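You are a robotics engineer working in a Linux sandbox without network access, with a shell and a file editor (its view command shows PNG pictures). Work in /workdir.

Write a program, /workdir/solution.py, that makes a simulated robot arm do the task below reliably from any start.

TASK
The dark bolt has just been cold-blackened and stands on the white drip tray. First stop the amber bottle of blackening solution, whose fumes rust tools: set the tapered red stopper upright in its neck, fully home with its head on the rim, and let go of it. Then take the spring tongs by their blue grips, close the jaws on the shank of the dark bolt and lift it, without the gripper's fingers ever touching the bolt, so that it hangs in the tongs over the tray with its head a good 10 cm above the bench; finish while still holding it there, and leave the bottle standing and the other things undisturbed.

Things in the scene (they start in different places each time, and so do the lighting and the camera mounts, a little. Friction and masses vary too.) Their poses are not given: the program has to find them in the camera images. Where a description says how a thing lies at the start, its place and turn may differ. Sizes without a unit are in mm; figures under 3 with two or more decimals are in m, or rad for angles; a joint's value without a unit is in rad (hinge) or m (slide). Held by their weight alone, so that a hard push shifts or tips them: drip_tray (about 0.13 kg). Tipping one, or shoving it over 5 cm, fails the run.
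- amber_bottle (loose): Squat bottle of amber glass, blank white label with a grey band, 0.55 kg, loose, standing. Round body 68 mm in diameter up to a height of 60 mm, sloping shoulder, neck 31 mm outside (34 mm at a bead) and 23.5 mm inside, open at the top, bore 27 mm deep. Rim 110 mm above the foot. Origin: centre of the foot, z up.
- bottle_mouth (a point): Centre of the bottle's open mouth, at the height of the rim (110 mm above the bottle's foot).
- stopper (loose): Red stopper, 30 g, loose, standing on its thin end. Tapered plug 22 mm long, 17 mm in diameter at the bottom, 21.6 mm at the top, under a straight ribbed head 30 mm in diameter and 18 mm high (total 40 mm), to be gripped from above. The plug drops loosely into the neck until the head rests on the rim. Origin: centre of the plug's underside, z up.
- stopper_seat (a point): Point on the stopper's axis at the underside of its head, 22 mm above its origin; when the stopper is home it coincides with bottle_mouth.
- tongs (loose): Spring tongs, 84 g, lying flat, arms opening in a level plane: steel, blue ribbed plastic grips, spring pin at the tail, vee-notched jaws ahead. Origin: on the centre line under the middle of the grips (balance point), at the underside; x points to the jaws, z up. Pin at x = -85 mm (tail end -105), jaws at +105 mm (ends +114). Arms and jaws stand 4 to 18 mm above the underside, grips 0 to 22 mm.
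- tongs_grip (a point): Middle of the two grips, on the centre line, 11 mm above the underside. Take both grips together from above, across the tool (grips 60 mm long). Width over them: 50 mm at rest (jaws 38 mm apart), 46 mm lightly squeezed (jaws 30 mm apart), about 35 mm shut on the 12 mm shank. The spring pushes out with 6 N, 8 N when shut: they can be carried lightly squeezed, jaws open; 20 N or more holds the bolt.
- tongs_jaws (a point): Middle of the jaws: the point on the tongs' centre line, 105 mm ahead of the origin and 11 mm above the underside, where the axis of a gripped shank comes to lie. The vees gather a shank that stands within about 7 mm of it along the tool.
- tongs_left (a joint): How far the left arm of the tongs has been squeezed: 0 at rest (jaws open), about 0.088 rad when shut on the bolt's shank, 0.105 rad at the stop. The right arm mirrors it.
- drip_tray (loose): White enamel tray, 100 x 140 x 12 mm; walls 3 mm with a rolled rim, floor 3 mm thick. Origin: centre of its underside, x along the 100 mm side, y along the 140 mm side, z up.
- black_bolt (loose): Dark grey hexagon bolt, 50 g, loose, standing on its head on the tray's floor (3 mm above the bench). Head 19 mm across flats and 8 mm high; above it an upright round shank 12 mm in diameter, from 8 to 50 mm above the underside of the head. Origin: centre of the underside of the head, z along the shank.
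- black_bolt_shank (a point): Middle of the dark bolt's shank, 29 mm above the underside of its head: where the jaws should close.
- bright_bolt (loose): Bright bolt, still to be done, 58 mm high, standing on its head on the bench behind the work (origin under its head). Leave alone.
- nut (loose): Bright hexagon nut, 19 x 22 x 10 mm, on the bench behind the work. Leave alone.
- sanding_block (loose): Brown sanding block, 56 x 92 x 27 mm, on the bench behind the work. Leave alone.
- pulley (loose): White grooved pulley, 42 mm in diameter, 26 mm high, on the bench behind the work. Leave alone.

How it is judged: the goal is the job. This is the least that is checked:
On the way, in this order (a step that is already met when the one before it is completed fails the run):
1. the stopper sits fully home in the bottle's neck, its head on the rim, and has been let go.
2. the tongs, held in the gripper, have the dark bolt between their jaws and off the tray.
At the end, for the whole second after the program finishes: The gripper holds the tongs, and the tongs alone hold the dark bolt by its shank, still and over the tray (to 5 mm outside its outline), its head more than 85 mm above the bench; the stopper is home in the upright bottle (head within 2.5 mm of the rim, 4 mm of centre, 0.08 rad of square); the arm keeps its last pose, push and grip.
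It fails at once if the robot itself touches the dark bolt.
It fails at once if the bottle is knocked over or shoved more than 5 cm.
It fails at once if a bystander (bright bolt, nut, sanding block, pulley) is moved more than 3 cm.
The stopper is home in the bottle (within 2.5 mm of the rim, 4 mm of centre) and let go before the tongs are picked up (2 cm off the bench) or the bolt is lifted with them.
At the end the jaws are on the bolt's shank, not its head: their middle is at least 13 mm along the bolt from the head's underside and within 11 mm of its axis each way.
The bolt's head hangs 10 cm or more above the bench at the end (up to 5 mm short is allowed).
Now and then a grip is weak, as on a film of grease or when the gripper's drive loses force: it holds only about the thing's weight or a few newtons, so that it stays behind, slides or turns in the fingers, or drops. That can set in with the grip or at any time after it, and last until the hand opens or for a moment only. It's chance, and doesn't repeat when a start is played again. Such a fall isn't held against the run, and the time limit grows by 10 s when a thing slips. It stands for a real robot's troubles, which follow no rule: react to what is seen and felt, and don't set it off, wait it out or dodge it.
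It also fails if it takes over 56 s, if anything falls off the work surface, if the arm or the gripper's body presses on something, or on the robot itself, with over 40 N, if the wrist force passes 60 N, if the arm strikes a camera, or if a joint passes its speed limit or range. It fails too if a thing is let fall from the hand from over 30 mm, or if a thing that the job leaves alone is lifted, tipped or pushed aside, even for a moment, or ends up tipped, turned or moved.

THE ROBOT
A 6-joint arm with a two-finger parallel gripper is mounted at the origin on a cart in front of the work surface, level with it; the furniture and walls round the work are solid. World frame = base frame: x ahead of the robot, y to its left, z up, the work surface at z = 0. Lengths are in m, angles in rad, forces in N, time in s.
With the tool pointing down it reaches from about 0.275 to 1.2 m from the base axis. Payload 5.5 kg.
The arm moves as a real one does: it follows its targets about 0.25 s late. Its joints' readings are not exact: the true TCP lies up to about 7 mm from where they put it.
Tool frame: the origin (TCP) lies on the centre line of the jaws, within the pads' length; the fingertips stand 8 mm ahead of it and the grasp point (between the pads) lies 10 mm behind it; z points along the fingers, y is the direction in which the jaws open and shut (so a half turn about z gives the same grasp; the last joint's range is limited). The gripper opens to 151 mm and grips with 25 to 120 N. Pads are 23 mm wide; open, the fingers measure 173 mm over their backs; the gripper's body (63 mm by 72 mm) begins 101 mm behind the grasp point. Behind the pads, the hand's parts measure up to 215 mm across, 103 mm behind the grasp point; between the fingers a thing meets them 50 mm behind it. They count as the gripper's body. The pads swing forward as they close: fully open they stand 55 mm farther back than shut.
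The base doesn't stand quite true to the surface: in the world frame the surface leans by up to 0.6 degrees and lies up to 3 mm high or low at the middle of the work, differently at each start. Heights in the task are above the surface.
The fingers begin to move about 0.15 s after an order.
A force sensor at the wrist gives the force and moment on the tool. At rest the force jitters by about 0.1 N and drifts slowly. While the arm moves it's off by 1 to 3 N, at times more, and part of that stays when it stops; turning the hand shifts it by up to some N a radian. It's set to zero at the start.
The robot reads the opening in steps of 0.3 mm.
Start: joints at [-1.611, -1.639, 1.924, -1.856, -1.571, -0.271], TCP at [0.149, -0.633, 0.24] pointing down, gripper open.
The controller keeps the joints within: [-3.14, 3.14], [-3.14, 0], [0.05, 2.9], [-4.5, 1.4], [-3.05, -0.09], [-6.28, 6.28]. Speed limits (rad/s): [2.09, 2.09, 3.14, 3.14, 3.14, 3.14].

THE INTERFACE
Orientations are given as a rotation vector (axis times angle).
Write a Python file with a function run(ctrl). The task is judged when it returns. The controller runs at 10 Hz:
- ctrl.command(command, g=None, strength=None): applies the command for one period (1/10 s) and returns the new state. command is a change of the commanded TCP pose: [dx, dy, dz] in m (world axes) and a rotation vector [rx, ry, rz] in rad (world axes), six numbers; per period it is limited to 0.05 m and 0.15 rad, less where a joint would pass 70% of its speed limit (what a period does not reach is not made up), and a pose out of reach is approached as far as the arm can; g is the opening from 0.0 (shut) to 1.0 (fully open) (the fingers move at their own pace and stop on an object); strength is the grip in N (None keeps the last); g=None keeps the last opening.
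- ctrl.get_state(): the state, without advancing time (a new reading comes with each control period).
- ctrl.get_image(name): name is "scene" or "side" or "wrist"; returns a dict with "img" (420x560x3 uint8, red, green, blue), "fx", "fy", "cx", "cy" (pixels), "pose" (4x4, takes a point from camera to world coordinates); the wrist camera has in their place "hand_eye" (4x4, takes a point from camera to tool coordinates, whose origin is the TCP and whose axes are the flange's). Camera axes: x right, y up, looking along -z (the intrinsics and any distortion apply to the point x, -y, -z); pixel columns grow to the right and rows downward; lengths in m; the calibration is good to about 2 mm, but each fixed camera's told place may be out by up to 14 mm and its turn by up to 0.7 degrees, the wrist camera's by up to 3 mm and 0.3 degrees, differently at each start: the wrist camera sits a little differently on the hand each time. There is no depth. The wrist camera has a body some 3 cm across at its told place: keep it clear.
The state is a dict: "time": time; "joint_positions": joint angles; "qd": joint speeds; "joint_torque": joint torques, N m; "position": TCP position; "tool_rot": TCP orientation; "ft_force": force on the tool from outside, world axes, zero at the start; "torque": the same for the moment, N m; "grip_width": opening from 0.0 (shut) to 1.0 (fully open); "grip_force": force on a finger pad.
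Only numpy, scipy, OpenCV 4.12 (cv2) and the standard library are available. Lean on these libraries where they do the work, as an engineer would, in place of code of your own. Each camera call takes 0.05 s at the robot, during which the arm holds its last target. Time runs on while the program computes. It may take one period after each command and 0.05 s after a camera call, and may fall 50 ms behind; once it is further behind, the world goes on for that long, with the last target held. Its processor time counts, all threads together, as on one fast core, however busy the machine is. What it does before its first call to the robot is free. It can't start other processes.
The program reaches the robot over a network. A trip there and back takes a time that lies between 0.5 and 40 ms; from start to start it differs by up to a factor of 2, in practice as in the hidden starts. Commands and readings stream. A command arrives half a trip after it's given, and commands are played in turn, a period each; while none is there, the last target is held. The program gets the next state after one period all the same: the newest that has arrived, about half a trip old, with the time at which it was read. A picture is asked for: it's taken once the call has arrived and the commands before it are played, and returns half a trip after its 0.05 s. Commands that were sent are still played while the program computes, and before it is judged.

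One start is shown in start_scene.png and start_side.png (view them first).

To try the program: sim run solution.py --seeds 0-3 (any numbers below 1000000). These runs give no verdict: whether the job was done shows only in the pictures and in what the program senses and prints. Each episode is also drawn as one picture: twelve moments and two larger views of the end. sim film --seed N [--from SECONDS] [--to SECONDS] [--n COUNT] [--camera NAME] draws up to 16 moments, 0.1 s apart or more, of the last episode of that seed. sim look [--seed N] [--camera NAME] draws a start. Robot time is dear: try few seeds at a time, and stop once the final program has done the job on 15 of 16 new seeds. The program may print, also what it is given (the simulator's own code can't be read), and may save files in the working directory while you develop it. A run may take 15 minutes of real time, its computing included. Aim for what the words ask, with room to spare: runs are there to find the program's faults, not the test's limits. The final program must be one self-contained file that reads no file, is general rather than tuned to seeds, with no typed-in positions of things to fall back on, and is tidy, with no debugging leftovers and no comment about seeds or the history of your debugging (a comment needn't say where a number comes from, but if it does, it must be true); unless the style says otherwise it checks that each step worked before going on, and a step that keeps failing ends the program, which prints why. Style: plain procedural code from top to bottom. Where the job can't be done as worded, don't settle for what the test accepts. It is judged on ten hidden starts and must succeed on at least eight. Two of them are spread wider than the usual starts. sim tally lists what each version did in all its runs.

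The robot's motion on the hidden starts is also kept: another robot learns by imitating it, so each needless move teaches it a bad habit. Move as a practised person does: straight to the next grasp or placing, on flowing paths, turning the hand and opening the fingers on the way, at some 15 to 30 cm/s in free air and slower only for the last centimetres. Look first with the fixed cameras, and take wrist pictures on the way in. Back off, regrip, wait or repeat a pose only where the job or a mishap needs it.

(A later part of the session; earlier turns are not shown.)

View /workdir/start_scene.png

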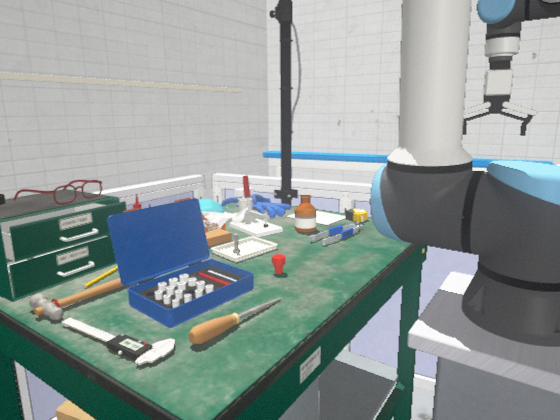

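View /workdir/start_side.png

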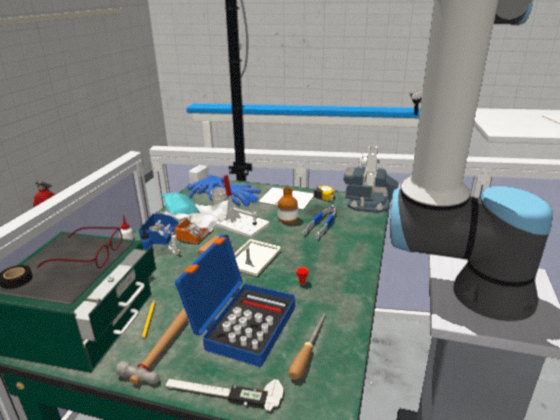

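```bash
cd /workdir; wc -l solution.py; sed -n 1,620p solution.py
```

```bash
cd /workdir; sed -n '620,$p' solution.py
```

```bash
cd /workdir; sim tally | tail -30; cat dev/go.sh; cat dev/ed.py; ls dev data | head -100
```

```text
1215 solution.py
"""Stopper the amber bottle, then lift the dark bolt with the spring tongs.

The fixed cameras give the stopper's place. Everything else is found, and all is refined, in wrist
pictures taken on the move, by fitting each thing's known outline to the edges in the picture.
A hand pose is (x, y, z, yaw, tilt): yaw is the heading of the camera's side of the hand, and tilt
leans the hand towards that side. Units are m, rad, N and s, but shapes are written in mm.
"""
import cv2
import numpy as np
from scipy.linalg import block_diag
from scipy.ndimage import uniform_filter1d
from scipy.spatial.transform import Rotation, Slerp

cv2.setNumThreads(1)
MM = 0.001
UP = np.array([0.0, 0.0, 1.0])
ATTEMPTS = 4

# The robot.
FULL_OPENING = 151 * MM
FINGER_LINK = 80 * MM        # the pads swing on links of about this length
FINGERTIP = 8 * MM           # ahead of the TCP, fingers shut
PICTURE_AGE = 0.055          # a picture is this much older than the state that follows it
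LEAST_REACH = 0.3

# Its motion.
STEP_TIME = 0.13             # a control period and its share of the picture taken every other one
CRUISE_SPEED = 0.29
ACCELERATION = 0.6
POSE_SCALE = np.array([1, 1, 1, 0.28, 0.45])    # path length per unit of each pose coordinate
CLEAR_HEIGHT = 0.18          # of the TCP, to pass over the stoppered bottle
SURVEY_HEIGHT = 0.31
BUMP_FORCE = 8.0
TOUCH_FORCE = 4.0

# The things.
RIM_HEIGHT = 110 * MM
PLUG_LENGTH = 22 * MM        # the stopper's origin is taken at its seat, between plug and head
HEAD_HEIGHT = 18 * MM
HEAD_WIDTH = 30 * MM
TONGS_PIN = -85 * MM
TONGS_JAWS = np.array([105, 0, 11]) * MM
TONGS_REST = 50 * MM
TONGS_CARRIED = 45 * MM
TONGS_SHUT = 35 * MM
TRAY_SIZE = np.array([100, 140]) * MM
TRAY_FLOOR = 3 * MM
TRAY_HEIGHT = 12 * MM
BOLT_SHANK = 29 * MM
BOLT_LIFT = 0.125            # height of the bolt's head at the end

# The map of the bench: corner, cell size and (columns, rows).
MAP_CORNER = np.array([0.3, -0.6])
MAP_CELL = 4 * MM
MAP_SIZE = (170, 270)

robot = {}     # the controller, its newest state and picture, the commanded pose
things = {}    # name -> pose, covariance, shape and colour of each thing being tracked
bench = {}     # the clutter map, the bench's height, where the stopper stood, what is still to be found


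class GiveUp(Exception):
    """The job cannot be finished; the message says why."""


def report(text):
    print(f"{robot['state']['time']:5.1f} s: {text}")


# ---------------------------------------------------------------- geometry

def transform(rotation, position):
    matrix = np.eye(4)
    matrix[:3, :3] = rotation.as_matrix()
    matrix[:3, 3] = position
    return matrix


def upright(position, yaw=0.0):
    return transform(Rotation.from_euler("z", yaw), position)


def apply(matrix, points):
    return points @ matrix[:3, :3].T + matrix[:3, 3]


def heading(vector):
    return np.arctan2(vector[1], vector[0])


def direction(yaw):
    return np.array([np.cos(yaw), np.sin(yaw), 0.0])


def unwound(yaw):
    """The same heading, counted so that the last joint stays well inside its range."""
    return (yaw + np.pi + 0.5) % (2 * np.pi) - np.pi - 0.5


def apart(first, second):
    """Level distance."""
    return np.linalg.norm(first[..., :2] - second[..., :2], axis=-1)


def project(view, points):
    """Pixels of points given in the frame that view['camera'] leads to."""
    local = (points - view["camera"][:3, 3]) @ view["camera"][:3, :3]
    depth = np.maximum(-local[..., 2:], 0.01)
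    return view["centre"] + view["focal"] * local[..., :2] * [1, -1] / depth


def at_height(view, pixels, z):
    """Where the pixels' lines of sight reach height z."""
    flat = (pixels - view["centre"]) / view["focal"] * [1, -1]
    rays = np.concatenate([flat, -np.ones_like(flat[..., :1])], -1) @ view["camera"][:3, :3].T
    eye = view["camera"][:3, 3]
    return eye + rays * (z - eye[2]) / rays[..., 2:]


def sample(image, pixels):
    return cv2.remap(image, pixels.astype(np.float32), None, cv2.INTER_LINEAR)


# ---------------------------------------------------------------- shapes: lists of convex pieces

def turned(*profile):
    """A convex solid of revolution from (radius, height) pairs."""
    angles = np.linspace(0, 2 * np.pi, 40, endpoint=False)
    return np.vstack([np.c_[r * np.cos(angles), r * np.sin(angles), np.full(40, z)] for r, z in profile]) * MM


def block(xs, ys, zs):
    return np.array([[x, y, z] for x in xs for y in ys for z in zs], float) * MM


STOPPER_SHAPE = [turned((15, 0), (15, 16), (14.5, 18)), turned((8.5, -22), (10.8, 0))]
AMBER_SHAPE = [turned((34, 48), (34, 60), (30, 70), (15.5, 84)), turned((15.5, 84), (17, 106), (15.5, 110))]
BOLT_SHAPE = [turned((9.8, 0), (9.8, 7)), turned((5.8, 8), (5.8, 50))]


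ARM_LINE = np.array([(-79, 6), (-62, 16.5), (66, 24.5), (96, 19.7), (104, 25.5), (114, 21.5)])    # left arm, at rest


def both_sides(left_pieces, width):
    """Pieces of the tongs' left arm and their mirror images, with the tongs squeezed to this width."""
    squeeze = (TONGS_REST - np.clip(width, TONGS_SHUT, TONGS_REST)) / (2 * -TONGS_PIN)
    pin = np.array([TONGS_PIN, 0, 0])
    pieces = [apply(upright(pin, -squeeze), piece - pin) for piece in left_pieces]
    return pieces + [piece * [1, -1, 1] for piece in pieces]


def grips_shape(width=TONGS_REST):
    return both_sides([apply(upright([0, 21.2 * MM, 0], 0.057), block((-29.2, 29.2), (-3.8, 3.8), (0, 22)))], width)


def arms_shape(width):
    joints = [block((x,), (y - 1.5, y + 1.5), (4, 18)) for x, y in ARM_LINE]
    return both_sides([np.vstack(pair) for pair in zip(joints, joints[1:])], width)


def fingertip(width):
    """How far the fingertips stand ahead of the TCP at this opening."""
    return FINGERTIP - FINGER_LINK + np.sqrt(FINGER_LINK ** 2 - (width / 2) ** 2)


def hand_shape(width):
    """What of the hand can hide things from the wrist camera, in tool coordinates."""
    half, tip = width / 2 / MM, fingertip(width) / MM
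    pad = block((-12, 11.5), (half, half + 12), (tip - 35, tip))
    inner = np.vstack([block((-12, 0), (half, half + 25), (tip - 35, tip - 25)),
                       block((-12, -2), (5, 30), (-112, -100))])
    outer = np.vstack([block((-10, 11), (half + 6, half + 44), (tip - 42, tip - 30)),
                       block((-10, 5), (12, 46), (-115, -95))])
    side = [pad, inner, outer]
    return side + [piece * [1, -1, 1] for piece in side] + [block((-30, 0), (-40, 40), (-120, -105))]


# ---------------------------------------------------------------- colours: higher on the thing

def channels(colours):
    return np.moveaxis(colours.astype(np.float32), -1, 0)


def redness(colours):
    r, g, b = channels(colours)
    return np.minimum((r - np.maximum(g, b)) / (r + 15) - 0.3, 2 * (0.16 - np.abs(g - b) / (r + 15)))


def amberness(colours):
    r, g, b = channels(colours)
    return np.minimum((r - g) / (r + 10) - 0.13, 2 * ((g - b) / (r + 10) - 0.08))


def blueness(colours):
    r, g, b = channels(colours)
    return (b - np.maximum(r, g)) / (b + 20) - 0.13


def darkness(colours):
    return -2 * np.log(channels(colours).mean(0) + 10)


def blobs(view, colour, least):
    """Outlines (pixels) of the patches of this colour with at least this many pixels."""
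    mask = (colour(view["image"]) > 0).astype(np.uint8)
    contours, _ = cv2.findContours(mask, cv2.RETR_EXTERNAL, cv2.CHAIN_APPROX_NONE)
    return [c[:, 0].astype(float) for c in contours if cv2.contourArea(c) >= least]


def footprint(view, contour, z):
    """Centre, short side, long side and long direction of a patch taken to lie at height z."""
    points = (at_height(view, contour, z)[:, :2] / MM).astype(np.float32)
    centre, (a, b), degrees = cv2.minAreaRect(points)
    yaw = np.radians(degrees) + (np.pi / 2 if b > a else 0)
    return np.r_[centre, 0] * MM, min(a, b) * MM, max(a, b) * MM, yaw


# ---------------------------------------------------------------- fitting outlines

def variances(spread_mm, turn=(0.002, 0.002, 0.002)):
    """A pose's covariance from the standard deviations of its place and orientation."""
    return np.diag(np.r_[np.multiply(spread_mm, MM), turn] ** 2)


def new_thing(pose, shape, colour, covariance, tolerance=1.3):
    """A thing to track. Its pose is in the world's frame, or in the tool's while it is held.

    The tolerance is how many pixels its true outline may stray from the shape's.
    """
    return {"pose": pose, "shape": shape, "colour": colour, "covariance": covariance, "tolerance": tolerance,
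            "held": False, "match": 0.0}


def outline(view, thing):
    """Points on the thing's visible outline: own coordinates, pixels, normals, and their share of all."""
    hulls = []
    for piece in thing["shape"]:
        pixels = project(view, apply(thing["pose"], piece))
        order = cv2.convexHull(pixels.astype(np.float32), returnPoints=False)[:, 0]
        closed = np.r_[order, order[0]]
        sides = np.diff(pixels[closed], axis=0)
        lengths = np.linalg.norm(sides, axis=1) + 1e-9
        outward = sides[:, ::-1] * [1, -1] / lengths[:, None]
        hulls.append((outward, (pixels[order] * outward).sum(1), np.r_[0, np.cumsum(lengths)], piece[closed]))
    points, normals = [], []
    for hull in hulls:
        outward, _, arc, corners = hull
        along = (np.arange(60) + 0.5) / 60 * arc[-1]
        own = np.stack([np.interp(along, arc, column) for column in corners.T], 1)
        pixels = project(view, apply(thing["pose"], own))
        outside = np.ones(len(own), bool)
        for other in hulls:
            if other is not hull:
                outside &= (pixels @ other[0].T - other[1]).max(1) > 1
        points.append(own[outside])
        normals.append(outward[np.searchsorted(arc, along) - 1][outside])
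    points, normals = np.vstack(points), np.vstack(normals)
    if len(points) == 0:
        return points, normals, normals, 0.0
    pixels = project(view, apply(thing["pose"], points))
    clear = sample(view["clear"], np.stack([pixels, pixels + 3 * normals], 1)).min(1) > 0.99
    return points[clear], pixels[clear], normals[clear], clear.mean()


def inside_level(view, colour, pixels):
    level = colour(sample(view["image"], pixels))
    return level if colour is darkness else np.clip(4 * level, -0.4, 0.4)


def edge_offsets(view, colour, pixels, normals, reach):
    """How far along each normal the thing's edge really lies (pixels; nan where there is none)."""
    steps = np.arange(-reach - 1, reach + 1.1, 0.5)
    level = inside_level(view, colour, pixels[:, None] + steps[:, None] * normals[:, None])
    drop = level[:, :-4] - level[:, 4:]
    best = np.argmax(np.minimum(drop, 0.6) * np.exp(-0.5 * (steps[2:-2] / reach) ** 2) + 0.1 * drop, axis=1)
    offsets = steps[2:-2][best]
    # The blend from the inner colour to the outer one places the edge to a fraction of a pixel.
    across = offsets[:, None] + np.linspace(-2.25, 2.25, 10)
    strip = sample(view["image"], pixels[:, None] + across[..., None] * normals[:, None]).astype(float)
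    change = strip[:, :1] - strip[:, -1:]
    inner = ((strip - strip[:, -1:]) * change).sum(2) / ((change ** 2).sum(2) + 1)
    offsets = offsets + 0.5 * np.clip(inner, 0, 1).sum(1) - 2.5
    return np.where(drop[np.arange(len(best)), best] > 0.2, offsets, np.nan)


def coarse_shift(view, thing):
    """The level shift, within the pose's uncertainty, that lays the outline best on edges."""
    points, _, normals, visible = outline(view, thing)
    reach = min(3 * np.sqrt(thing["covariance"][0, 0]), 21 * MM)
    if visible < 0.3 or reach < 4 * MM:
        return np.zeros(3)
    grid = np.linspace(-reach, reach, 2 * int(reach / (2 * MM)) + 1)
    shifts = np.stack(np.meshgrid(grid, grid, 0), -1).reshape(-1, 3)
    pixels = project(view, apply(thing["pose"], points[::2]) + shifts[:, None])
    inner, outer = (inside_level(view, thing["colour"], pixels + side * normals[::2]) for side in (-2.5, 2.5))
    score = (np.clip(inner - outer, -0.4, 0.4) * sample(view["clear"], pixels)).mean(1)
    return shifts[np.argmax(score - 0.02 * np.linalg.norm(shifts, axis=1) / reach)]


def fit(view, thing):
    """The thing after a Kalman update from its outline; 'match' is the share of that found on edges.

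    Besides the pose, one more unknown lets the whole outline swell or shrink, as it does with the light.
    """
    prior = block_diag(np.linalg.inv(thing["covariance"]), 1 / 0.6 ** 2)
    rotation, position = Rotation.from_matrix(thing["pose"][:3, :3]), thing["pose"][:3, 3]
    shift = np.r_[np.zeros(3) if thing["held"] else coarse_shift(view, thing), np.zeros(4)]
    fitted = dict(thing, pose=transform(rotation, position + shift[:3]))
    for reach in (7, 4, 3):
        points, pixels, normals, visible = outline(view, fitted)
        offsets = edge_offsets(view, thing["colour"], pixels, normals, reach) if visible > 0.25 else np.zeros(0)
        found = np.isfinite(offsets)
        if found.sum() < 10:
            return dict(thing, match=0.0, visible=visible)
        places = apply(fitted["pose"], points[found])
        nudged = project(view, places[:, None] + np.eye(3) * 1e-5)
        slide = ((nudged - pixels[found, None]) * normals[found, None]).sum(2) / 1e-5
        jacobian = np.c_[slide, np.cross(places - fitted["pose"][:3, 3], slide), np.ones(len(slide))]
        error, update = offsets[found] - shift[6], np.zeros(7)
        for scale in thing["tolerance"] * reach * np.array([0.8, 0.4, 0.3, 0.3]):
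            # Neighbouring edge points err alike, so all together count as 30 that are good to a pixel.
            weighted = jacobian.T * 30 / found.sum() / (1 + ((error - jacobian @ update) / scale) ** 2) ** 2
            information = prior + weighted @ jacobian
            update = np.linalg.solve(information, weighted @ error - prior @ shift)
        shift = shift + update
        fitted["pose"] = transform(Rotation.from_rotvec(shift[3:6]) * rotation, position + shift[:3])
    match = np.sum(np.abs(error - jacobian @ update) < thing["tolerance"]) / len(points)
    fitted.update(covariance=np.linalg.inv(information)[:6, :6], match=match, visible=visible)
    fitted.update({"seen from": view["tool"], "seen at": robot["state"]["time"]})
    return fitted


def track(view, thing):
    """Refine a thing at rest. The farther the hand has moved since, the less earlier pictures count."""
    moved = view["tool"] - thing["seen from"]
    distance, turn = np.linalg.norm(moved[:3, 3]), np.linalg.norm(moved[:3, 0])
    sideways = 0.2 + 12 * distance + 2 * turn
    drift = variances((sideways, sideways, 0.1 + 6 * distance), (0, 0, 0.002 + 0.02 * turn))
    fitted = fit(view, dict(thing, covariance=thing["covariance"] + drift))
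    if fitted["match"] > 0.55 and fitted["visible"] > 0.35:
        thing.update(fitted)
    else:
        # In plain view and yet not matched: it is looked for more widely next time.
        doubt = variances((4, 4, 0), (0, 0, 0)) if fitted["visible"] > 0.8 else 0
        thing.update(match=0.0, covariance=thing["covariance"] + doubt)


def track_held(view, thing):
    """Follow a thing in the hand, where it may slide down or turn about the line between the pads."""
    view = dict(view, camera=view["hand_eye"])
    fitted = fit(view, dict(thing, covariance=thing["covariance"] + variances((0.05, 0.1, 0.3), (0.002,) * 3)))
    if fitted["match"] < 0.75:
        for pitch in thing["pitches"]:
            start = transform(Rotation.from_euler("y", pitch), np.zeros(3)) @ thing["pose"]
            slipped = fit(view, dict(thing, pose=start, covariance=thing["covariance"] + thing["slack"]))
            if slipped["match"] > fitted["match"] + 0.1:
                fitted = slipped
            if fitted["match"] >= 0.85:
                break
    thing.update(fitted if fitted["match"] > 0.55 else {"match": fitted["match"]})
    thing["misses"] = 0 if fitted["match"] > 0.55 else thing["misses"] + 1


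def best_fitting(view, candidates):
    """The candidate, fitted, whose outline is most clearly in the picture at its height; or None."""
    best, best_score = None, 0.45
    for candidate in candidates:
        fitted = fit(view, candidate)
        score = fitted["match"] - abs(fitted["pose"][2, 3] - candidate["pose"][2, 3]) / 0.05
        if fitted["match"] > 0.7 and fitted["visible"] > 0.65 and score > best_score:
            best, best_score = fitted, score
    return best


# ---------------------------------------------------------------- finding things

def make_view(shot, camera):
    return {"image": np.ascontiguousarray(shot["img"]), "camera": camera,
            "focal": np.array([shot["fx"], shot["fy"]]), "centre": np.array([shot["cx"], shot["cy"]])}


def hide(view, shape, pose):
    """The view with a shape (posed in the tool's frame) struck out of its mask of usable pixels."""
    clear = view["clear"].copy()
    for piece in shape:
        pixels = project(view, apply(view["tool"] @ pose, piece)).round().astype(np.int32)
        cv2.fillConvexPoly(clear, cv2.convexHull(pixels), 0)
    return dict(view, clear=clear)


def wrist_view(shot, tool, width):
    hand_eye = shot["hand_eye"].copy()
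    hand_eye[1, 3] += robot["camera shift"]
    view = make_view(shot, tool @ hand_eye)
    view.update(hand_eye=hand_eye, tool=tool, width=width, clear=np.ones(view["image"].shape[:2], np.float32))
    return hide(view, hand_shape(width), np.eye(4))


def centre_camera(view):
    """The gap between the black pads is centred on the tool's axis: correct the camera's place by it."""
    tip, half = fingertip(view["width"]), view["width"] / 2
    points = np.array([[x * MM, side * half, tip] for side in (-1, 1) for x in np.linspace(-6, 8, 8)])
    pixels = project(view, apply(view["tool"], points))
    normals = np.repeat([[1.0, 0], [-1.0, 0]], 8, axis=0)
    offsets = (edge_offsets(view, darkness, pixels, normals, 10) * normals[:, 0]).reshape(2, 8)
    left, right = np.median(offsets, axis=1)
    if abs(left - right) < 4:
        scale = (pixels[8:, 0].mean() - pixels[:8, 0].mean()) / view["width"]
        robot["shifts seen"].append(robot["camera shift"] - (left + right) / 2 / scale)
        robot["camera shift"] = np.median(robot["shifts seen"])


def sight(views, colour, size, height):
    """A thing's rough place from the fixed cameras, or None.

    It is a patch of this colour and size (width, height in mm) whose middle is at this height,
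    if possible at the same spot in both cameras.
    """
    sightings = [[], []]
    for view, seen in zip(views, sightings):
        for contour in blobs(view, colour, 25):
            low, high = contour.min(0), contour.max(0)
            place = at_height(view, (low + high) / 2, height)
            depth = (view["camera"][:3, 3] - place) @ view["camera"][:3, 2]
            misfit = np.abs(np.log((high - low + 1) * abs(depth) / view["focal"] / MM / size)).sum()
            if depth > 0 and misfit < 0.7 and np.linalg.norm(place) < 1:
                seen.append((misfit, place * [1, 1, 0]))
    pairs = [(m + n + apart(p, q) / 0.1, (p + q) / 2)
             for m, p in sightings[0] for n, q in sightings[1] if apart(p, q) < 0.1]
    return min(pairs or sightings[0] + sightings[1] or [(0, None)], key=lambda choice: choice[0])[1]


def red_patches(view):
    """Places of red patches of the stopper's size."""
    patches = [footprint(view, contour, 25 * MM) for contour in blobs(view, redness, 200)]
    return [centre for centre, short, long, _ in patches if 24 * MM < short < 42 * MM and long < 60 * MM]


def find_stopper(view):
    near = [place for place in red_patches(view) if apart(place, bench["stopper spot"]) < 0.08]
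    poses = [upright(place + PLUG_LENGTH * UP) for place in near]
    return best_fitting(view, [new_thing(pose, STOPPER_SHAPE, redness, variances((6, 6, 5))) for pose in poses])


def find_fallen_stopper(view, place):
    """The stopper at this place: upright, on its head, or on its side with the plug level or down."""
    postures = [(0, 0, PLUG_LENGTH), (np.pi, 0, HEAD_HEIGHT)]
    postures += [(np.pi / 2 - 0.15, yaw, HEAD_WIDTH / 2) for yaw in np.arange(12) * np.pi / 6]
    candidates = []
    for pitch, yaw, height in postures:
        pose = transform(Rotation.from_euler("yz", [pitch, yaw]), place + (bench["height"] + height) * UP)
        spread = variances((4, 4, 8)) if pitch in (0, np.pi) else variances((4, 4, 3), (0.15, 0.15, 0.25))
        candidates.append(new_thing(pose, STOPPER_SHAPE, redness, spread))
    return best_fitting(view, candidates)


def find_bottle(view):
    patches = [footprint(view, contour, 65 * MM) for contour in blobs(view, amberness, 1200)]
    return best_fitting(view, [new_thing(upright(centre), AMBER_SHAPE, amberness, variances((7, 7, 5)))
                               for centre, short, long, _ in patches if 55 * MM < short < 78 * MM and long < 0.11])


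def arms_contrast(view, pose):
    """How much brighter than their surroundings the steel arms are, if the tongs lie at this pose."""
    xs = np.r_[np.linspace(-78, -64, 8), np.linspace(66, 94, 8)]
    ys = np.interp(xs, *ARM_LINE.T)
    points = np.array([[[x, side * (y + aside), 18] for aside in (-1, 0, 1, -5, 5)]
                       for x, y in zip(xs, ys) for side in (-1, 1)]) * MM
    pixels = project(view, apply(pose, points))
    clear = sample(view["clear"], pixels).min(1) > 0.99
    level = -darkness(sample(view["image"], pixels))
    ridge = level[:, :3].max(1) - level[:, 3:].max(1)
    return np.median(ridge[clear]) if clear.sum() >= 12 else 0.0


def find_tongs(view):
    """Two blue bars side by side; the steel arms tell which way the jaws point."""
    patches = [footprint(view, contour, 13 * MM) for contour in blobs(view, blueness, 150)]
    bars = [centre for centre, short, long, _ in patches if short < 28 * MM and 50 * MM < long < 80 * MM]
    for first in bars:
        for second in bars:
            if 34 * MM < apart(first, second) < 52 * MM:
                pose = upright((first + second) / 2 + bench["height"] * UP, heading(first - second) - np.pi / 2)
                spread = variances((3, 3, 5), (0.002, 0.002, 0.1))
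                tongs = best_fitting(view, [new_thing(pose, grips_shape(), blueness, spread)])
                if tongs and arms_contrast(view, tongs["pose"]) > 0.24:
                    return tongs
    return None


def find_tray(view):
    """The pose of a pale, filled rectangle of the tray's size, or None."""
    pale = np.minimum.reduce(cv2.split(view["image"]))
    for threshold in (215, 185, 155, 125, 95):
        mask = cv2.morphologyEx((pale > threshold).astype(np.uint8), cv2.MORPH_OPEN, np.ones((2, 2)))
        for contour in cv2.findContours(mask, cv2.RETR_EXTERNAL, cv2.CHAIN_APPROX_SIMPLE)[0]:
            if cv2.contourArea(contour) < 4000:
                continue
            centre, short, long, yaw = footprint(view, contour[:, 0], TRAY_HEIGHT)
            area = cv2.contourArea(at_height(view, contour[:, 0], TRAY_HEIGHT)[:, :2].astype(np.float32))
            if np.all(np.abs([short, long] - TRAY_SIZE - 2 * MM) < 7 * MM) and area > 0.75 * short * long:
                return upright(centre, yaw - np.pi / 2)
    return None


def find_bolt(view):
    """The spot on the tray above which a whole upright line looks dark, and has the bolt's outline."""
    tray = find_tray(view)
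    if tray is None:
        return None
    xs, ys = np.meshgrid(np.arange(-40, 41, 2), np.arange(-60, 61, 2))
    floor = apply(tray, np.stack([xs, ys, np.zeros_like(xs)], -1) * MM) + TRAY_FLOOR * UP
    grey = cv2.GaussianBlur(cv2.cvtColor(view["image"], cv2.COLOR_RGB2GRAY), (0, 0), 1.5)
    size = int(30 * MM * view["focal"][0] / view["camera"][2, 3]) | 1
    backdrop = cv2.morphologyEx(grey, cv2.MORPH_CLOSE, np.ones((size, size), np.uint8))
    shade = np.minimum(1 - grey / (backdrop + np.float32(1)), 0.45) * view["clear"]
    probes = [z * MM * UP for z in (15, 25, 35, 42, 48)]
    probes += [(7 * direction(angle) + 5 * UP) * MM for angle in np.arange(6) * np.pi / 3]
    levels = np.array([sample(shade, project(view, floor + probe)) for probe in probes])
    score = levels.mean(0) + levels.min(0)
    spot = np.unravel_index(np.argmax(score), score.shape)
    if score[spot] < 0.3:
        return None
    bolt = best_fitting(view, [new_thing(upright(floor[spot]), BOLT_SHAPE, darkness, variances((2, 2, 3)), 2.0)])
    if bolt:
        clear_map(tray, TRAY_SIZE / 2 + 12 * MM)
    return bolt


FINDERS = {"stopper": find_stopper, "bottle": find_bottle, "tongs": find_tongs, "bolt": find_bolt}


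def map_clutter(view):
    """Add the picture to a map of where the bench is not bare green."""
    small = cv2.resize(view["image"], None, fx=0.5, fy=0.5, interpolation=cv2.INTER_AREA)
    r, g, b = channels(small)
    around = cv2.medianBlur(small[..., 0], 21).astype(np.float32)
    pale = (np.minimum(r, b) > 0.92 * g) & ((r > 1.35 * around + 5) | (b > 215))
    foreign = cv2.dilate(((b > 1.02 * g + 2) | (r > 1.15 * g + 4) | pale).astype(np.float32), np.ones((3, 3)))
    corners = np.float32([[0, 0], [500, 0], [500, 400], [0, 400]])
    cells = (at_height(view, corners, 0.0)[:, :2] - MAP_CORNER) / MAP_CELL
    warp = cv2.getPerspectiveTransform(corners / 2, cells.astype(np.float32))
    weight = np.ascontiguousarray(view["clear"][::2, ::2])
    bench["foreign"] += cv2.warpPerspective(foreign * weight, warp, MAP_SIZE)
    bench["looks"] += cv2.warpPerspective(weight, warp, MAP_SIZE)
    bench["mapped from"] = view["tool"][:3, 3]


def clear_map(pose, half_sides):
    """Mark a rectangle of the map as free: what lies there is low, or is being taken away."""
    corners = apply(pose, np.array([[-1, -1, 0], [1, -1, 0], [1, 1, 0], [-1, 1, 0]]) * [*half_sides, 0])
    cv2.fillConvexPoly(bench["looks"], ((corners[:, :2] - MAP_CORNER) / MAP_CELL).round().astype(np.int32), 1000)


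def place_of(name):
    return things[name]["pose"][:3, 3]


def digest(view):
    """Use a wrist picture: track what is known, and look for what is still missing."""
    robot["view"] = view
    held = next((name for name, thing in things.items() if thing["held"]), None)
    if held:
        if held == "tongs":
            things[held]["shape"] = grips_shape(view["width"])
        if held in bench["wanted"]:
            track_held(view, things[held])
        view = hide(view, arms_shape(view["width"]) if held == "tongs" else STOPPER_SHAPE, things[held]["pose"])
    elif len(robot["shifts seen"]) < 9 and view["width"] < 70 * MM:
        centre_camera(view)
    if held != "tongs" and np.linalg.norm(view["tool"][:3, 3] - bench["mapped from"]) > 0.04:
        map_clutter(view)
    for name in sorted(bench["wanted"]):
        if name not in things:
            found = FINDERS[name](view)
            if found:
                things[name] = found
        elif name != held:
            track(view, things[name])


# ---------------------------------------------------------------- choosing how to turn the hand

FINGERS_ROOM = (0, 20 * MM, 42 * MM)      # rectangles: centre ahead of the hand, half length, half width
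TONGS_ROOM = (0, 114 * MM, 27 * MM)


def ring(place, radius_mm):
    return (place + turned((radius_mm, 0)))[:, :2]


def clutter(near):
    """Points on the bench, around a place, that are cluttered or unseen."""
    taken = (bench["foreign"] + 0.1 > 0.4 * bench["looks"]).astype(np.uint8)
    rows, columns = np.nonzero(cv2.morphologyEx(taken, cv2.MORPH_OPEN, np.ones((3, 3))))
    points = MAP_CORNER + np.c_[columns, rows] * MAP_CELL
    return points[apart(points, near) < 0.18]


def around_stopper(place):
    """Points that the fingers should keep away from when they take the stopper at this place."""
    points = clutter(place)
    rings = [ring(place_of(name), radius) for name, radius in (("bottle", 38), ("bolt", 20)) if name in things]
    return np.vstack([points[apart(points, place) > 35 * MM], *rings])


def gaps(points, place, yaw, rectangle):
    """How far each point is from a rectangle that turns with the hand."""
    local = (points - place[:2]) @ upright(np.zeros(3), yaw)[:2, :2] - [rectangle[0], 0]
    return np.linalg.norm(np.maximum(np.abs(local) - rectangle[1:], 0), axis=1)


def crowding(points, place, yaw, rectangles, margin=30 * MM):
    """The cost of the narrowest gap to the points, on the scale of radians of turning."""
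    gap = min(gaps(points, place, yaw, rectangle).min(initial=margin) for rectangle in rectangles)
    return 10 * (1 - gap / margin) ** 2


def stopper_yaw(place, planned, points):
    """The yaw nearest the planned one that leaves the fingers room between the stopper and these points."""
```

```text
    """The yaw nearest the planned one that leaves the fingers room between the stopper and these points."""
    return min(planned + np.radians(np.arange(-90, 91, 10)),
               key=lambda yaw: abs(yaw - planned) + crowding(points, place, yaw, [FINGERS_ROOM], 25 * MM))


def room_at_stopper(place, yaw, tilt):
    """The gap that a leaning hand at this place leaves to the bottle and the dark bolt."""
    fingers, knuckles = (0, 14 * MM, 40 * MM), (0.07 * tilt, 22 * MM + 0.07 * abs(tilt), 60 * MM)
    tests = [(ring(place_of("bottle"), 34), fingers), (ring(place_of("bottle"), 28), knuckles)]
    if "bolt" in things:
        tests.append((ring(place_of("bolt"), 16), (0.02 * tilt, 24 * MM, 45 * MM)))
    return min(gaps(points, place, yaw, rectangle).min() for points, rectangle in tests)


def roomy_yaw(place, tilts):
    """A yaw, near the present one, that leaves room at this place for the hand at these tilts."""
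    def cost(yaw):
        return abs(yaw - robot["pose"][3]) - 300 * min(20 * MM, *(room_at_stopper(place, yaw, tilt) for tilt in tilts))

    return min(unwound(np.radians(np.arange(0, 360, 15))), key=cost)


def tongs_crowding(pose):
    """The cost of what surrounds the held tongs at this hand pose, the bottle above all."""
    room = [TONGS_ROOM, FINGERS_ROOM]
    return (crowding(clutter(pose), pose, pose[3], room, 35 * MM)
            + 4 * crowding(ring(place_of("bottle"), 38), pose, pose[3], room, 25 * MM))


def bolt_yaw(now):
    """The heading for the tongs at the bolt: clear of everything, within reach, and little to turn."""
    bolt = place_of("bolt")

    def cost(yaw):
        hand = bolt - TONGS_JAWS[0] * direction(yaw)
        off_map = max(0.0, MAP_CORNER[0] - (hand[0] - TONGS_JAWS[0] * np.cos(yaw)))
        too_near = np.linalg.norm(hand) < LEAST_REACH
        return abs(yaw - now) + tongs_crowding(np.r_[hand, yaw]) + 12 * off_map + 100 * too_near

    return min(heading(bolt) + np.radians(np.arange(-110, 111, 10)), key=cost)


# ---------------------------------------------------------------- moving

def hand_rotation(pose):
    return Rotation.from_euler("xyz", [np.pi, pose[4], pose[3]])


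def tool_now():
    return transform(Rotation.from_rotvec(robot["state"]["tool_rot"]), robot["state"]["position"])


def width_now():
    return robot["state"]["grip_width"] * FULL_OPENING


def at_z(pose, z):
    return np.r_[pose[:2], z, pose[3:]]


def raised(pose, by):
    return at_z(pose, pose[2] + by)


def step(pose=None, width=None, strength=None):
    """One control period: command a pose (default: stay) and, if given, an opening."""
    pose = robot["pose"] if pose is None else pose
    turn = hand_rotation(pose) * hand_rotation(robot["pose"]).inv()
    change = np.r_[pose[:3] - robot["pose"][:3], turn.as_rotvec()]
    opening = None if width is None else width / FULL_OPENING
    robot["speed"] = np.linalg.norm((pose - robot["pose"]) * POSE_SCALE) / STEP_TIME
    robot["state"] = robot["ctrl"].command(change, g=opening, strength=strength)
    robot["pose"] = pose
    robot["steps"] += 1


def take_picture():
    """A wrist picture, with the pose that the hand had when it was taken."""
    before = robot["state"]
    shot = robot["ctrl"].get_image("wrist")
    after = robot["state"] = robot["ctrl"].get_state()
    share = 1 - PICTURE_AGE / max(after["time"] - before["time"], PICTURE_AGE)
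    rotation = Slerp([0, 1], Rotation.from_rotvec([before["tool_rot"], after["tool_rot"]]))(share)
    position = before["position"] + share * (after["position"] - before["position"])
    return wrist_view(shot, transform(rotation, position), before["grip_width"] * FULL_OPENING)


def step_and_look(pose=None, width=None):
    """A step with a picture before every other one, which is worked on while the step is played."""
    view = take_picture() if robot["steps"] % 2 else None
    step(pose, width)
    if view:
        digest(view)


def resample(poses, count=301):
    """Evenly spaced poses along a polyline, and its length. The hand turns and moves at the same time."""
    moves = np.diff(poses, axis=0) * POSE_SCALE
    lengths = np.maximum(np.linalg.norm(moves[:, :3], axis=1), np.linalg.norm(moves[:, 3:], axis=1))
    arc = np.r_[0, np.cumsum(lengths + 1e-9)]
    return np.stack([np.interp(np.linspace(0, arc[-1], count), arc, column) for column in poses.T], 1), arc[-1]


def rounded_path(corners, rounding):
    """Like resample, but with the corners rounded off over this distance either side."""
    path, length = resample(corners)
    half = int(min(rounding / length, 0.5) * len(path)) + 1
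    padded = np.pad(path, ((half, half), (0, 0)), "reflect", reflect_type="odd")
    return resample(uniform_filter1d(padded, 2 * half + 1, axis=0)[half:-half])


def travel(route, end_speed=0.015, rounding=0.045, width=None, stop=None, cruise=CRUISE_SPEED):
    """Move through the corners that route() gives, asking anew as the pictures come in.

    With an end speed above 3 cm/s the last part of a step is left to the move that follows.
    Returns False, at once, when stop() says so.
    """
    corners = np.vstack([robot["pose"], route()])
    done, speed = 0.0, robot["speed"]
    while True:
        update = np.array(route()) - corners[1:]
        size = np.linalg.norm(update * POSE_SCALE, axis=1).max()
        corners[1:] += update * min(0.7, 0.02 / (size + 1e-9))
        path, length = rounded_path(corners, rounding)
        left = length * (1 - done)
        speed = min(cruise, speed + ACCELERATION * STEP_TIME, end_speed + 2.5 * left)
        # A large correction is worked off before the last stretch is begun.
        done += np.clip(left - 2 * max(size - 3 * MM, 0), 0, speed * STEP_TIME) / length
        change = np.array([np.interp(done, np.linspace(0, 1, len(path)), column) for column in path.T]) - robot["pose"]
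        # The controller drops what exceeds its limits, so no step may.
        swing = abs(heading(robot["pose"] + change) - heading(robot["pose"]))
        excess = max(1.0, np.linalg.norm(change[:3]) / 0.045, np.linalg.norm(change[3:]) / 0.145,
                     swing / 0.13, (swing + abs(change[3])) / 0.2)
        step_and_look(robot["pose"] + change / excess, width)
        if stop and stop():
            robot["speed"] = 0.0
            return False
        handover = end_speed * STEP_TIME if end_speed > 0.03 and size < 5 * MM else 1e-6
        if length * (1 - done) < handover and excess == 1:
            return True


def push_guard(limit):
    """A test: has the upward push on the hand grown by more than the limit since this call?"""
    before = robot["state"]["ft_force"][2]
    return lambda: robot["state"]["ft_force"][2] - before > limit


def ease_off(width=None):
    """Take back as much as one period may of the climb or descent that the arm has not yet followed."""
    step(raised(robot["pose"], np.clip(robot["state"]["position"][2] - robot["pose"][2], -0.04, 0.04)), width)
    robot["speed"] = 0.0


def descend(goal, cruise=CRUISE_SPEED):
    """Go the last stretch to goal(). Returns False if the hand runs into something well short of it."""
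    if travel(lambda: [goal()], stop=push_guard(BUMP_FORCE), cruise=cruise):
        return True
    ease_off()
    report("the hand ran into something")
    return robot["pose"][2] - goal()[2] < 5 * MM


def settle(within):
    """Let the arm catch up with its commands."""
    for _ in range(8):
        if np.linalg.norm(robot["state"]["position"] - robot["pose"][:3]) < within:
            return
        step()


def wait_for_fingers():
    step()
    for _ in range(10):
        before = width_now()
        step()
        if abs(width_now() - before) < 2.5 * MM:
            return


def grip(widths, strength):
    """Close through these openings, one per period, and wait until the fingers have stopped."""
    for width in widths:
        step(width=width, strength=strength)
    wait_for_fingers()


def seen_close(name, within=35 * MM):
    """Make sure, waiting a moment if need be, that the thing has just been seen from about here."""
    for _ in range(8):
        seen_from = things[name]["seen from"][:3, 3]
        if apart(seen_from, robot["pose"]) < within and robot["state"]["time"] - things[name]["seen at"] < 1.5:
            return True
        step_and_look()
    report(f"the {name} cannot be seen where expected")
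    return False


def pitch_in_hand(pose):
    """The tilt of the hand at which a thing with this pose in it is upright."""
    return np.arctan2(-pose[0, 2], -pose[2, 2])


def take_hold(name, doubt, slack, pitches=(0.0,)):
    """Note a thing as held; the fingers have centred it and squared it to the pads.

    The doubt is the covariance of its pose. Should it slip, it is looked for within the slack,
    another covariance, around each of these changes of pitch.
    """
    pose = np.linalg.inv(tool_now()) @ things[name]["pose"]
    pose = transform(Rotation.from_euler("xy", [np.pi, pitch_in_hand(pose)]), pose[:3, 3] * [1, 0, 1])
    things[name].update(held=True, pose=pose, covariance=doubt, slack=slack, pitches=pitches, misses=0)


def hand_for(name, point, target, yaw, tilt=0.0):
    """The hand pose that brings a point of the held thing to the target."""
    pose = np.r_[0, 0, 0, yaw, tilt]
    pose[:3] = target - hand_rotation(pose).apply(apply(things[name]["pose"], point))
    return pose


def rise(height):
    goal = at_z(robot["pose"], height)
    if height > robot["pose"][2] + 5 * MM:
        travel(lambda: [goal], end_speed=0.1)


def survey(found):
    """Pass over the work, from where the hand is, until found() says that the search is over."""
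    if found():
        return True
    start = robot["pose"]
    passes = [(0.6, 0.25), (0.62, -0.45), (0.42, -0.45), (0.42, 0.4)]
    if heading(start) < 0:
        passes = [passes[i] for i in (1, 0, 3, 2)]
    corners = [np.r_[radius * direction(angle)[:2], SURVEY_HEIGHT + 0.04, start[3], 0] for radius, angle in passes]
    return not travel(lambda: [at_z(start, SURVEY_HEIGHT)] + corners, rounding=0.08, stop=found)


def need(name):
    """Search for a thing that the pictures so far have not shown."""
    if name not in things:
        report(f"looking for the {name}")
        if not survey(lambda: name in things):
            raise GiveUp(f"the {name} cannot be found")


def way_over(goal, height):
    """Corners of a way from the hand's pose to above goal(), no lower than this, for travel."""
    start = robot["pose"]
    if apart(start, goal()) < 10 * MM and np.abs(start - goal())[3:].max() < 0.1:
        return lambda: []
    return lambda: [at_z(start, max(start[2], height)), at_z(goal(), height)]


# ---------------------------------------------------------------- the stopper

def fly_in(bottle_sighted):
    """Swing over the work, so that the wrist camera sees all of it, and come down over the stopper."""
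    start = robot["pose"]
    plan = np.r_[bench["stopper spot"], start[3:]]

    def route():
        if "stopper" in things:
            plan[:2] = place_of("stopper")[:2]
        if "bottle" in things and "stopper" in things:
            plan[3] = stopper_yaw(place_of("stopper"), plan[3], ring(place_of("bottle"), 36))
        elif bottle_sighted is not None:
            plan[3] = stopper_yaw(bench["stopper spot"], plan[3], ring(bottle_sighted, 36))
        arc = [np.r_[0.57 * direction(angle)[:2], SURVEY_HEIGHT, yaw, 0]
               for angle, yaw in ((-0.9, start[3]), (-0.4, (start[3] + plan[3]) / 2))]
        return arc + [at_z(plan, 0.27), at_z(plan, 0.14)]

    travel(route, end_speed=0.24, rounding=0.11, width=52 * MM)


def stopper_gone():
    return width_now() < 12 * MM


def pick_stopper(yaw, tilt=0.0, along=HEAD_HEIGHT / 2):
    """Grip the stopper this far along its axis from its seat, the fingertips a little beyond that point."""
    fallen = things["stopper"]["pose"][2, 2] < 0.7
    if room_at_stopper(place_of("stopper"), yaw, tilt) <= 0 and place_of("stopper")[2] < 0.06:
        raise GiveUp("the hand has no room at the stopper")

    def grasp():
        pose = np.r_[apply(things["stopper"]["pose"], along * UP), yaw, tilt]
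        pose[:3] += hand_rotation(pose).apply((6 * MM - fingertip(HEAD_WIDTH)) * UP)
        return pose

    # A fallen stopper may lie among other things, so the hand feels its way down to it.
    above, speed = (85 * MM, 0.08) if fallen else (45 * MM, 0.13)
    over = way_over(grasp, CLEAR_HEIGHT)
    travel(lambda: over() + [raised(grasp(), above)], end_speed=speed, width=52 * MM)
    if not seen_close("stopper") or not descend(grasp, speed):
        return False
    settle(6 * MM)
    grip([40 * MM, HEAD_WIDTH, 0], 25)
    if stopper_gone():
        report("the fingers missed the stopper")
        return False
    doubt = variances((2, 1, 1), (0.01, 0.15, 0.01)) if fallen else variances((2, 1, 0.3))
    take_hold("stopper", doubt, variances((0.3, 0.3, 5), (0.002, 0.1 if fallen else 0.002, 0.002)))
    return True


def set_stopper_down(goal, speed):
    """Lower the stopper to goal() and on until it touches, and let go. False if it stops short or is gone."""
    touched = push_guard(TOUCH_FORCE)
    bench["wanted"].discard("stopper")    # its outline misleads once the plug is hidden in the neck
    if travel(lambda: [raised(goal(), 3 * MM)], end_speed=0.01, cruise=speed,
              stop=lambda: touched() or stopper_gone()):
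        while not (touched() or stopper_gone()) and robot["pose"][2] > goal()[2] - 12 * MM:
            step(raised(robot["pose"], -1 * MM))
    if stopper_gone() or robot["state"]["position"][2] - goal()[2] > 14 * MM:
        ease_off()
        return False
    ease_off(50 * MM)
    wait_for_fingers()
    return True


def seat_stopper():
    """Carry the stopper to the bottle, set it home, let go, and see that it is home."""
    start, stopper, bottle = robot["pose"], things["stopper"], place_of("bottle")
    leaning = abs(pitch_in_hand(stopper["pose"])) > 0.3
    if leaning:
        # Picked up from its side: the hand leans over the middle of the work to hold it upright.
        yaw = unwound(heading(bottle) + (np.pi / 2 if heading(bottle) > -0.15 else -np.pi / 2))
    else:
        # Part of the turn for the tongs is made on the way.
        yaw = start[3] + (np.clip((tongs_yaw() - start[3]) / 2, -1, 1) if "tongs" in things else 0)
    aside = 0.0

    def seated():
        mouth = place_of("bottle") + RIM_HEIGHT * UP + aside * direction(yaw)
        return hand_for("stopper", np.zeros(3), mouth, yaw, leaning * pitch_in_hand(stopper["pose"]))

    def route():
        top = raised(seated(), 62 * MM)
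        short = top + (start - top) * min(0.07 / (apart(start, top) + MM), 0.8) * [1, 1, 0, 1, 1]
        if leaning:
            # Leaning, the hand hides the bottle once it is over it, so it comes in from where it can see it.
            short = top - np.r_[0.1 * direction(yaw), 0, 0]
        return [at_z(start, max(start[2], CLEAR_HEIGHT if leaning else 0.13)), short, top, raised(seated(), 30 * MM)]

    travel(route, end_speed=0.06, rounding=0.04, stop=stopper_gone)
    if not stopper_gone() and not seen_close("bottle", 0.12 if leaning else 35 * MM):
        raise GiveUp("the bottle is not where it was")
    for aside in (0.0, 3 * MM, -3 * MM):
        if not stopper_gone() and set_stopper_down(seated, 0.025 if leaning or aside else 0.08):
            break
        if stopper_gone():
            report("the stopper slipped out of the fingers")
            return False
        report("the stopper met the rim")
        travel(lambda: [raised(seated(), 45 * MM)])
        bench["wanted"].add("stopper")
        digest(take_picture())
    else:
        raise GiveUp("the stopper does not go into the neck")

    mouth = place_of("bottle") + RIM_HEIGHT * UP
    head = fit(take_picture(), new_thing(upright(mouth), STOPPER_SHAPE[:1], redness, variances((1.5, 1.5, 3))))
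    offset = head["pose"][:3, 3] - mouth
    if head["match"] > 0.6 and np.linalg.norm(offset[:2]) < 3.5 * MM and offset[2] < 5 * MM:
        return True
    report("the stopper is not home")
    if head["match"] > 0.6:
        things["stopper"] = head
        bench["wanted"].add("stopper")
    return False


def lay_stopper_down(yaw, tilt, along):
    """Pick up a stopper that cannot be seated as it lies, and lay it on its side where it first stood."""
    if not pick_stopper(yaw, tilt, along):
        return
    start, spot = robot["pose"], bench["stopper spot"]
    end_yaw = roomy_yaw(spot, (-0.5, 0.5))

    def laid():
        pose = hand_for("stopper", np.zeros(3), spot, end_yaw, -tilt)
        points = hand_rotation(pose).apply(apply(things["stopper"]["pose"], np.vstack(STOPPER_SHAPE)))
        return at_z(pose, bench["height"] - points[:, 2].min())

    if travel(lambda: [at_z(start, CLEAR_HEIGHT), at_z(laid(), CLEAR_HEIGHT), raised(laid(), 40 * MM)],
              end_speed=0.08, stop=stopper_gone):
        if not set_stopper_down(laid, 0.06) and not stopper_gone():
            raise GiveUp("the stopper cannot be laid down")


def refind_stopper():
    """Find the stopper again after a mishap, however it lies."""
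    lost_at, stopper = robot["state"]["position"], things["stopper"]
    if not stopper["held"] and stopper["match"] > 0.6 and stopper["pose"][2, 3] > 0.06:
        return
    del things["stopper"]
    bench["wanted"].discard("stopper")
    start, rejected = robot["pose"], []
    height = max(start[2], CLEAR_HEIGHT)
    travel(lambda: [at_z(start, height), np.r_[start[:2], height, start[3], 0]], end_speed=0.03, width=56 * MM)
    settle(4 * MM)
    digest(take_picture())

    def patches():
        return [place for place in red_patches(robot["view"]) if all(apart(place, old) > 0.04 for old in rejected)]

    for _ in range(ATTEMPTS):
        if not survey(patches):
            break
        place, yaw = min(patches(), key=lambda patch: apart(patch, lost_at)), robot["pose"][3]
        # Its posture is told from close by, with the camera nearly above it.
        outlook = np.r_[(place - 30 * MM * direction(yaw))[:2], CLEAR_HEIGHT, yaw, 0]
        if apart(outlook, robot["pose"]) > 0.05 or robot["pose"][2] > 0.22:
            travel(lambda: [outlook], end_speed=0.03)
            settle(4 * MM)
            digest(take_picture())
            place = min(patches() or [place], key=lambda patch: apart(patch, place))
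        stopper = find_fallen_stopper(robot["view"], place)
        if stopper:
            things["stopper"] = stopper
            bench["wanted"].add("stopper")
            return
        rejected.append(place)
    raise GiveUp("the stopper cannot be found")


def stop_bottle(fixed_views):
    bench["stopper spot"] = sight(fixed_views, redness, (31, 46), PLUG_LENGTH)
    if bench["stopper spot"] is None:
        raise GiveUp("neither fixed camera shows the stopper")
    fly_in(sight(fixed_views, amberness, (68, 70), 75 * MM))
    need("stopper")
    need("bottle")
    bench["stopper spot"] = place_of("stopper") * [1, 1, 0]
    bench["height"] = (place_of("stopper")[2] - PLUG_LENGTH + place_of("bottle")[2]) / 2
    clear_map(things["stopper"]["pose"], (35 * MM, 35 * MM))
    for attempt in range(ATTEMPTS + 1):
        place, axis, held = place_of("stopper"), things["stopper"]["pose"][:3, 2], False
        if axis[2] > 0.7:
            in_the_way = around_stopper(place) if attempt else ring(place_of("bottle"), 34)
            held = pick_stopper(stopper_yaw(place, robot["pose"][3], in_the_way))
        elif axis[2] < -0.7:
            report("the stopper stands on its head")
            lay_stopper_down(roomy_yaw(place, [-0.55]), -0.55, -15 * MM)
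        elif room_at_stopper(place, heading(axis), 0.45) > 0:
            report("the stopper lies on its side")
            held = pick_stopper(unwound(heading(axis)), 0.45, 11 * MM)
        else:
            report("the stopper lies where the hand cannot lean")
            lay_stopper_down(unwound(heading(axis)), 0.0, HEAD_HEIGHT / 2)
        if held and seat_stopper():
            report("the stopper is home")
            del things["stopper"]
            bench["wanted"] = {"tongs", "bolt"}
            return
        refind_stopper()
    raise GiveUp("the stopper keeps getting away")


# ---------------------------------------------------------------- the tongs and the bolt

def tongs_yaw():
    return unwound(heading(things["tongs"]["pose"][:3, 0]))


def pick_tongs():
    """Take both grips from above, camera towards the jaws, and squeeze them lightly."""
    # Beside the bottle the hand stays narrower and higher, for its knuckles to clear the bottle's shoulder.
    tight = apart(place_of("tongs"), place_of("bottle")) < 0.105
    opening, tips = (56 * MM, 8.5 * MM) if tight else (64 * MM, 5.5 * MM)

    def grasp():
        return np.r_[place_of("tongs") + (tips + fingertip(TONGS_CARRIED)) * UP, tongs_yaw(), 0]

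    over = way_over(grasp, CLEAR_HEIGHT)
    travel(lambda: over() + [raised(grasp(), 55 * MM)], end_speed=0.14, width=opening)
    if not seen_close("tongs") or not descend(grasp):
        return False
    grip([55 * MM, 52 * MM, 49 * MM, TONGS_CARRIED], 40)
    bench["height"] = (bench["height"] + place_of("tongs")[2]) / 2
    clear_map(things["tongs"]["pose"], (122 * MM, 38 * MM))
    take_hold("tongs", variances((2, 1, 0.3), (0.003, 0.003, 0.02)), variances((1, 0.5, 5), (0.005, 0.08, 0.005)),
              (0.0, 0.25, -0.25, 0.5, -0.5))
    things["tongs"].update({"as taken": things["tongs"]["pose"], "taken at": robot["pose"]})
    return True


def tongs_gone():
    return robot["state"]["grip_force"] < 0.3


def tongs_slipped():
    """Have the tongs left the hand, or moved in it so far that grips or jaws are out of place?"""
    tongs, points = things["tongs"], np.array([np.zeros(3), TONGS_JAWS])
    moved = np.linalg.norm(apply(tongs["pose"], points) - apply(tongs["as taken"], points), axis=1)
    sprung_open = width_now() > TONGS_CARRIED + 2.5 * MM
    return tongs_gone() or sprung_open or tongs["misses"] >= 2 or moved[0] > 7 * MM or moved[1] > 15 * MM


def put_tongs_back():
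    """Lay the tongs down where they were taken, if they are up and still in the hand, and open it."""
    release = raised(things["tongs"]["taken at"], 3 * MM)
    if not tongs_gone() and robot["state"]["position"][2] > release[2] + 8 * MM:
        over, touched = way_over(lambda: release, CLEAR_HEIGHT), push_guard(BUMP_FORCE)
        if travel(lambda: over() + [raised(release, 30 * MM)], end_speed=0.05, stop=tongs_gone):
            travel(lambda: [release], cruise=0.05, stop=lambda: touched() or tongs_gone())
    ease_off(58 * MM)
    wait_for_fingers()


def bring_jaws_to_bolt():
    """Carry the tongs over the bolt and lower the open jaws round its shank."""
    start, yaw = robot["pose"], bolt_yaw(robot["pose"][3])

    def around():
        shank = np.r_[place_of("bolt")[:2], bench["height"] + TRAY_FLOOR + BOLT_SHANK]
        return hand_for("tongs", TONGS_JAWS, shank, yaw)

    crowded = any(tongs_crowding(pose) > 2 for pose in np.linspace(start, around(), 9)[1:-1])
    height = CLEAR_HEIGHT if crowded else 0.125
    if not travel(lambda: [at_z(start, max(start[2], height)), at_z(around(), height), raised(around(), 45 * MM)],
                  end_speed=0.05, rounding=0.06, stop=tongs_slipped):
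        report("the tongs slipped")
        return False
    if not seen_close("bolt"):
        del things["bolt"]
        return False
    if not descend(around) or tongs_slipped():
        rise(0.1)
        return False
    settle(5 * MM)
    return True


def bolt_lost():
    """The shank is between the jaws if a hard squeeze leaves the grips wider than the tongs' own stop does."""
    shut_on_shank = 31.5 * MM < width_now() < TONGS_SHUT + 2.5 * MM and robot["state"]["grip_force"] > 20
    return not shut_on_shank or tongs_slipped()


def lift_bolt():
    """Shut the jaws and lift the bolt straight up over the tray. If that fails, stand it down again."""
    grip(np.array([42, 39, 37, 35, 33, 25]) * MM, 40)
    down, target = robot["pose"], np.r_[place_of("bolt")[:2], bench["height"] + BOLT_LIFT]
    if not bolt_lost():
        bench["wanted"].discard("bolt")
        up = hand_for("tongs", TONGS_JAWS - BOLT_SHANK * UP, target, down[3])
        if travel(lambda: [at_z(down, up[2])], end_speed=0.03, cruise=0.18, stop=bolt_lost):
            settle(2 * MM)
            digest(take_picture())
            if not bolt_lost():
                return True
        bench["wanted"].add("bolt")
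        if width_now() < TONGS_SHUT + 5 * MM and not tongs_gone():
            touched = push_guard(TOUCH_FORCE)
            travel(lambda: [down], cruise=0.1, stop=lambda: touched() or tongs_gone())
            settle(2 * MM)
    report("the jaws do not hold the bolt firmly")
    grip([40 * MM, TONGS_CARRIED], 40)
    rise(0.1)
    return False


def take_bolt():
    for _ in range(ATTEMPTS):
        need("bolt")
        need("tongs")
        if things["tongs"]["held"] or pick_tongs():
            if bring_jaws_to_bolt() and lift_bolt():
                report("the bolt hangs in the tongs over the tray")
                return
            if "bolt" not in things and not tongs_slipped():
                continue
            put_tongs_back()
        del things["tongs"]
        rise(0.07)
    raise GiveUp("the tongs keep failing to take the bolt")


def run(ctrl):
    fixed = [ctrl.get_image(name) for name in ("scene", "side")]
    state = ctrl.get_state()
    yaw = heading(Rotation.from_rotvec(state["tool_rot"]).apply([1, 0, 0]))
    robot.update({"ctrl": ctrl, "state": state, "pose": np.r_[state["position"], yaw, 0], "speed": 0.0, "steps": 0,
                  "camera shift": 0.0, "shifts seen": []})
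    things.clear()
    bench.update({"foreign": np.zeros(MAP_SIZE[::-1], np.float32), "looks": np.zeros(MAP_SIZE[::-1], np.float32),
                  "mapped from": state["position"], "height": 0.0, "wanted": set(FINDERS)})
    try:
        stop_bottle([make_view(shot, shot["pose"]) for shot in fixed])
        take_bolt()
    except GiveUp as reason:
        report(f"giving up: {reason}")
```

```text
versions 1-1: 2 runs
version 2, dev/survey.py: 3 runs, on seeds 0-2; peak wrist force 1 N, highest fall 0 mm, largest shift of a thing to be left alone 0 mm
version 3, dev/try.py: 2 runs, on seeds 0-1; peak wrist force 22 N, highest fall 0 mm, largest shift of a thing to be left alone 1 mm
version 4, dev/try.py: 4 runs, on seeds 5-8; peak wrist force 20 N, highest fall 0 mm, largest shift of a thing to be left alone 0 mm
version 5, dev/try.py: 6 runs, on seeds 9-14; peak wrist force 26 N, highest fall 0 mm, largest shift of a thing to be left alone 2 mm
version 6, dev/try.py: 3 runs, on seeds 10-12; peak wrist force 64 N, highest fall 80 mm, largest shift of a thing to be left alone 2 mm
version 7, dev/try.py: 3 runs, on seeds 11-13; peak wrist force 13 N, highest fall 83 mm, largest shift of a thing to be left alone 0 mm
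version 8, dev/try.py: 2 runs, on seeds 11-12; peak wrist force 62 N, highest fall 83 mm, largest shift of a thing to be left alone 6 mm
version 9, dev/try.py: 2 runs, on seeds 13-14; peak wrist force 18 N, highest fall 98 mm, largest shift of a thing to be left alone 0 mm
version 10, dev/try.py: 1 runs, on seeds 18; peak wrist force 23 N, highest fall 62 mm, largest shift of a thing to be left alone 0 mm
version 11, dev/try.py: 1 runs, on seeds 16; peak wrist force 16 N, highest fall 1 mm, largest shift of a thing to be left alone 0 mm
version 12, dev/try.py: 1 runs, on seeds 15; peak wrist force 18 N, highest fall 0 mm, largest shift of a thing to be left alone 0 mm
version 13, solution.py as it stands: 10 runs, on seeds 100-109; peak wrist force 22 N, highest fall 0 mm, largest shift of a thing to be left alone 2 mm
cd /workdir; cat solution.py dev/rec.py dev/tail.py $2 > dev/try.py; sim run dev/try.py --seeds $1 | grep -v printed: | sed 's/(forces smoothed.*limit)//'
s=open('/workdir/solution.py').read()
def rep(a,b):
    global s
    assert s.count(a)==1,(s.count(a),a); s=s.replace(a,b)
def between(a,b,new):
    global s
    i=s.index(a); j=s.index(b,i); s=s[:i]+new+s[j:]
def save(): open('/workdir/solution.py','w').write(s)
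data:
a.png
b.png
b1.png
b2.png
o0.png
o1.png
o2.png
p_1799222610131.pkl
p_1799222610146.pkl
r_223633324.pkl
r_223636182.pkl
r_224378565.pkl
r_224385045.pkl
r_224417084.pkl
r_224742860.pkl
r_224745992.pkl
r_224775060.pkl
r_224805679.pkl
r_224815423.pkl
r_224819214.pkl
r_225039566.pkl
r_225177230.pkl
r_225177230.pkl.1
r_225177230.pkl.2
r_225252617.pkl
r_225252617.pkl.1
r_225252617.pkl.2
r_225504052.pkl
r_225534579.pkl
r_225560848.pkl
r_225560848.pkl.1
r_225705290.pkl
r_225760218.pkl
r_225760218.pkl.1
r_225858751.pkl
r_225858751.pkl.1
r_225908776.pkl
r_225908776.pkl.1
r_226183157.pkl
r_226278727.pkl
r_226278727.pkl.1
r_226404529.pkl
s_222714816.pkl
s_222715040.pkl
s_222722560.pkl
x5.pkl

dev:
ba.py
cal.py
cal2.py
ed.py
ends.py
go.sh
inj_stopper.py
inj_tongs.py
ld.py
log.py
maps.py
off.py
ortho.py
p1.py
p2.py
probe.py
prof.py
rec.py
replay.py
sheet.py
show.py
survey.py
tail.py
try.py
```

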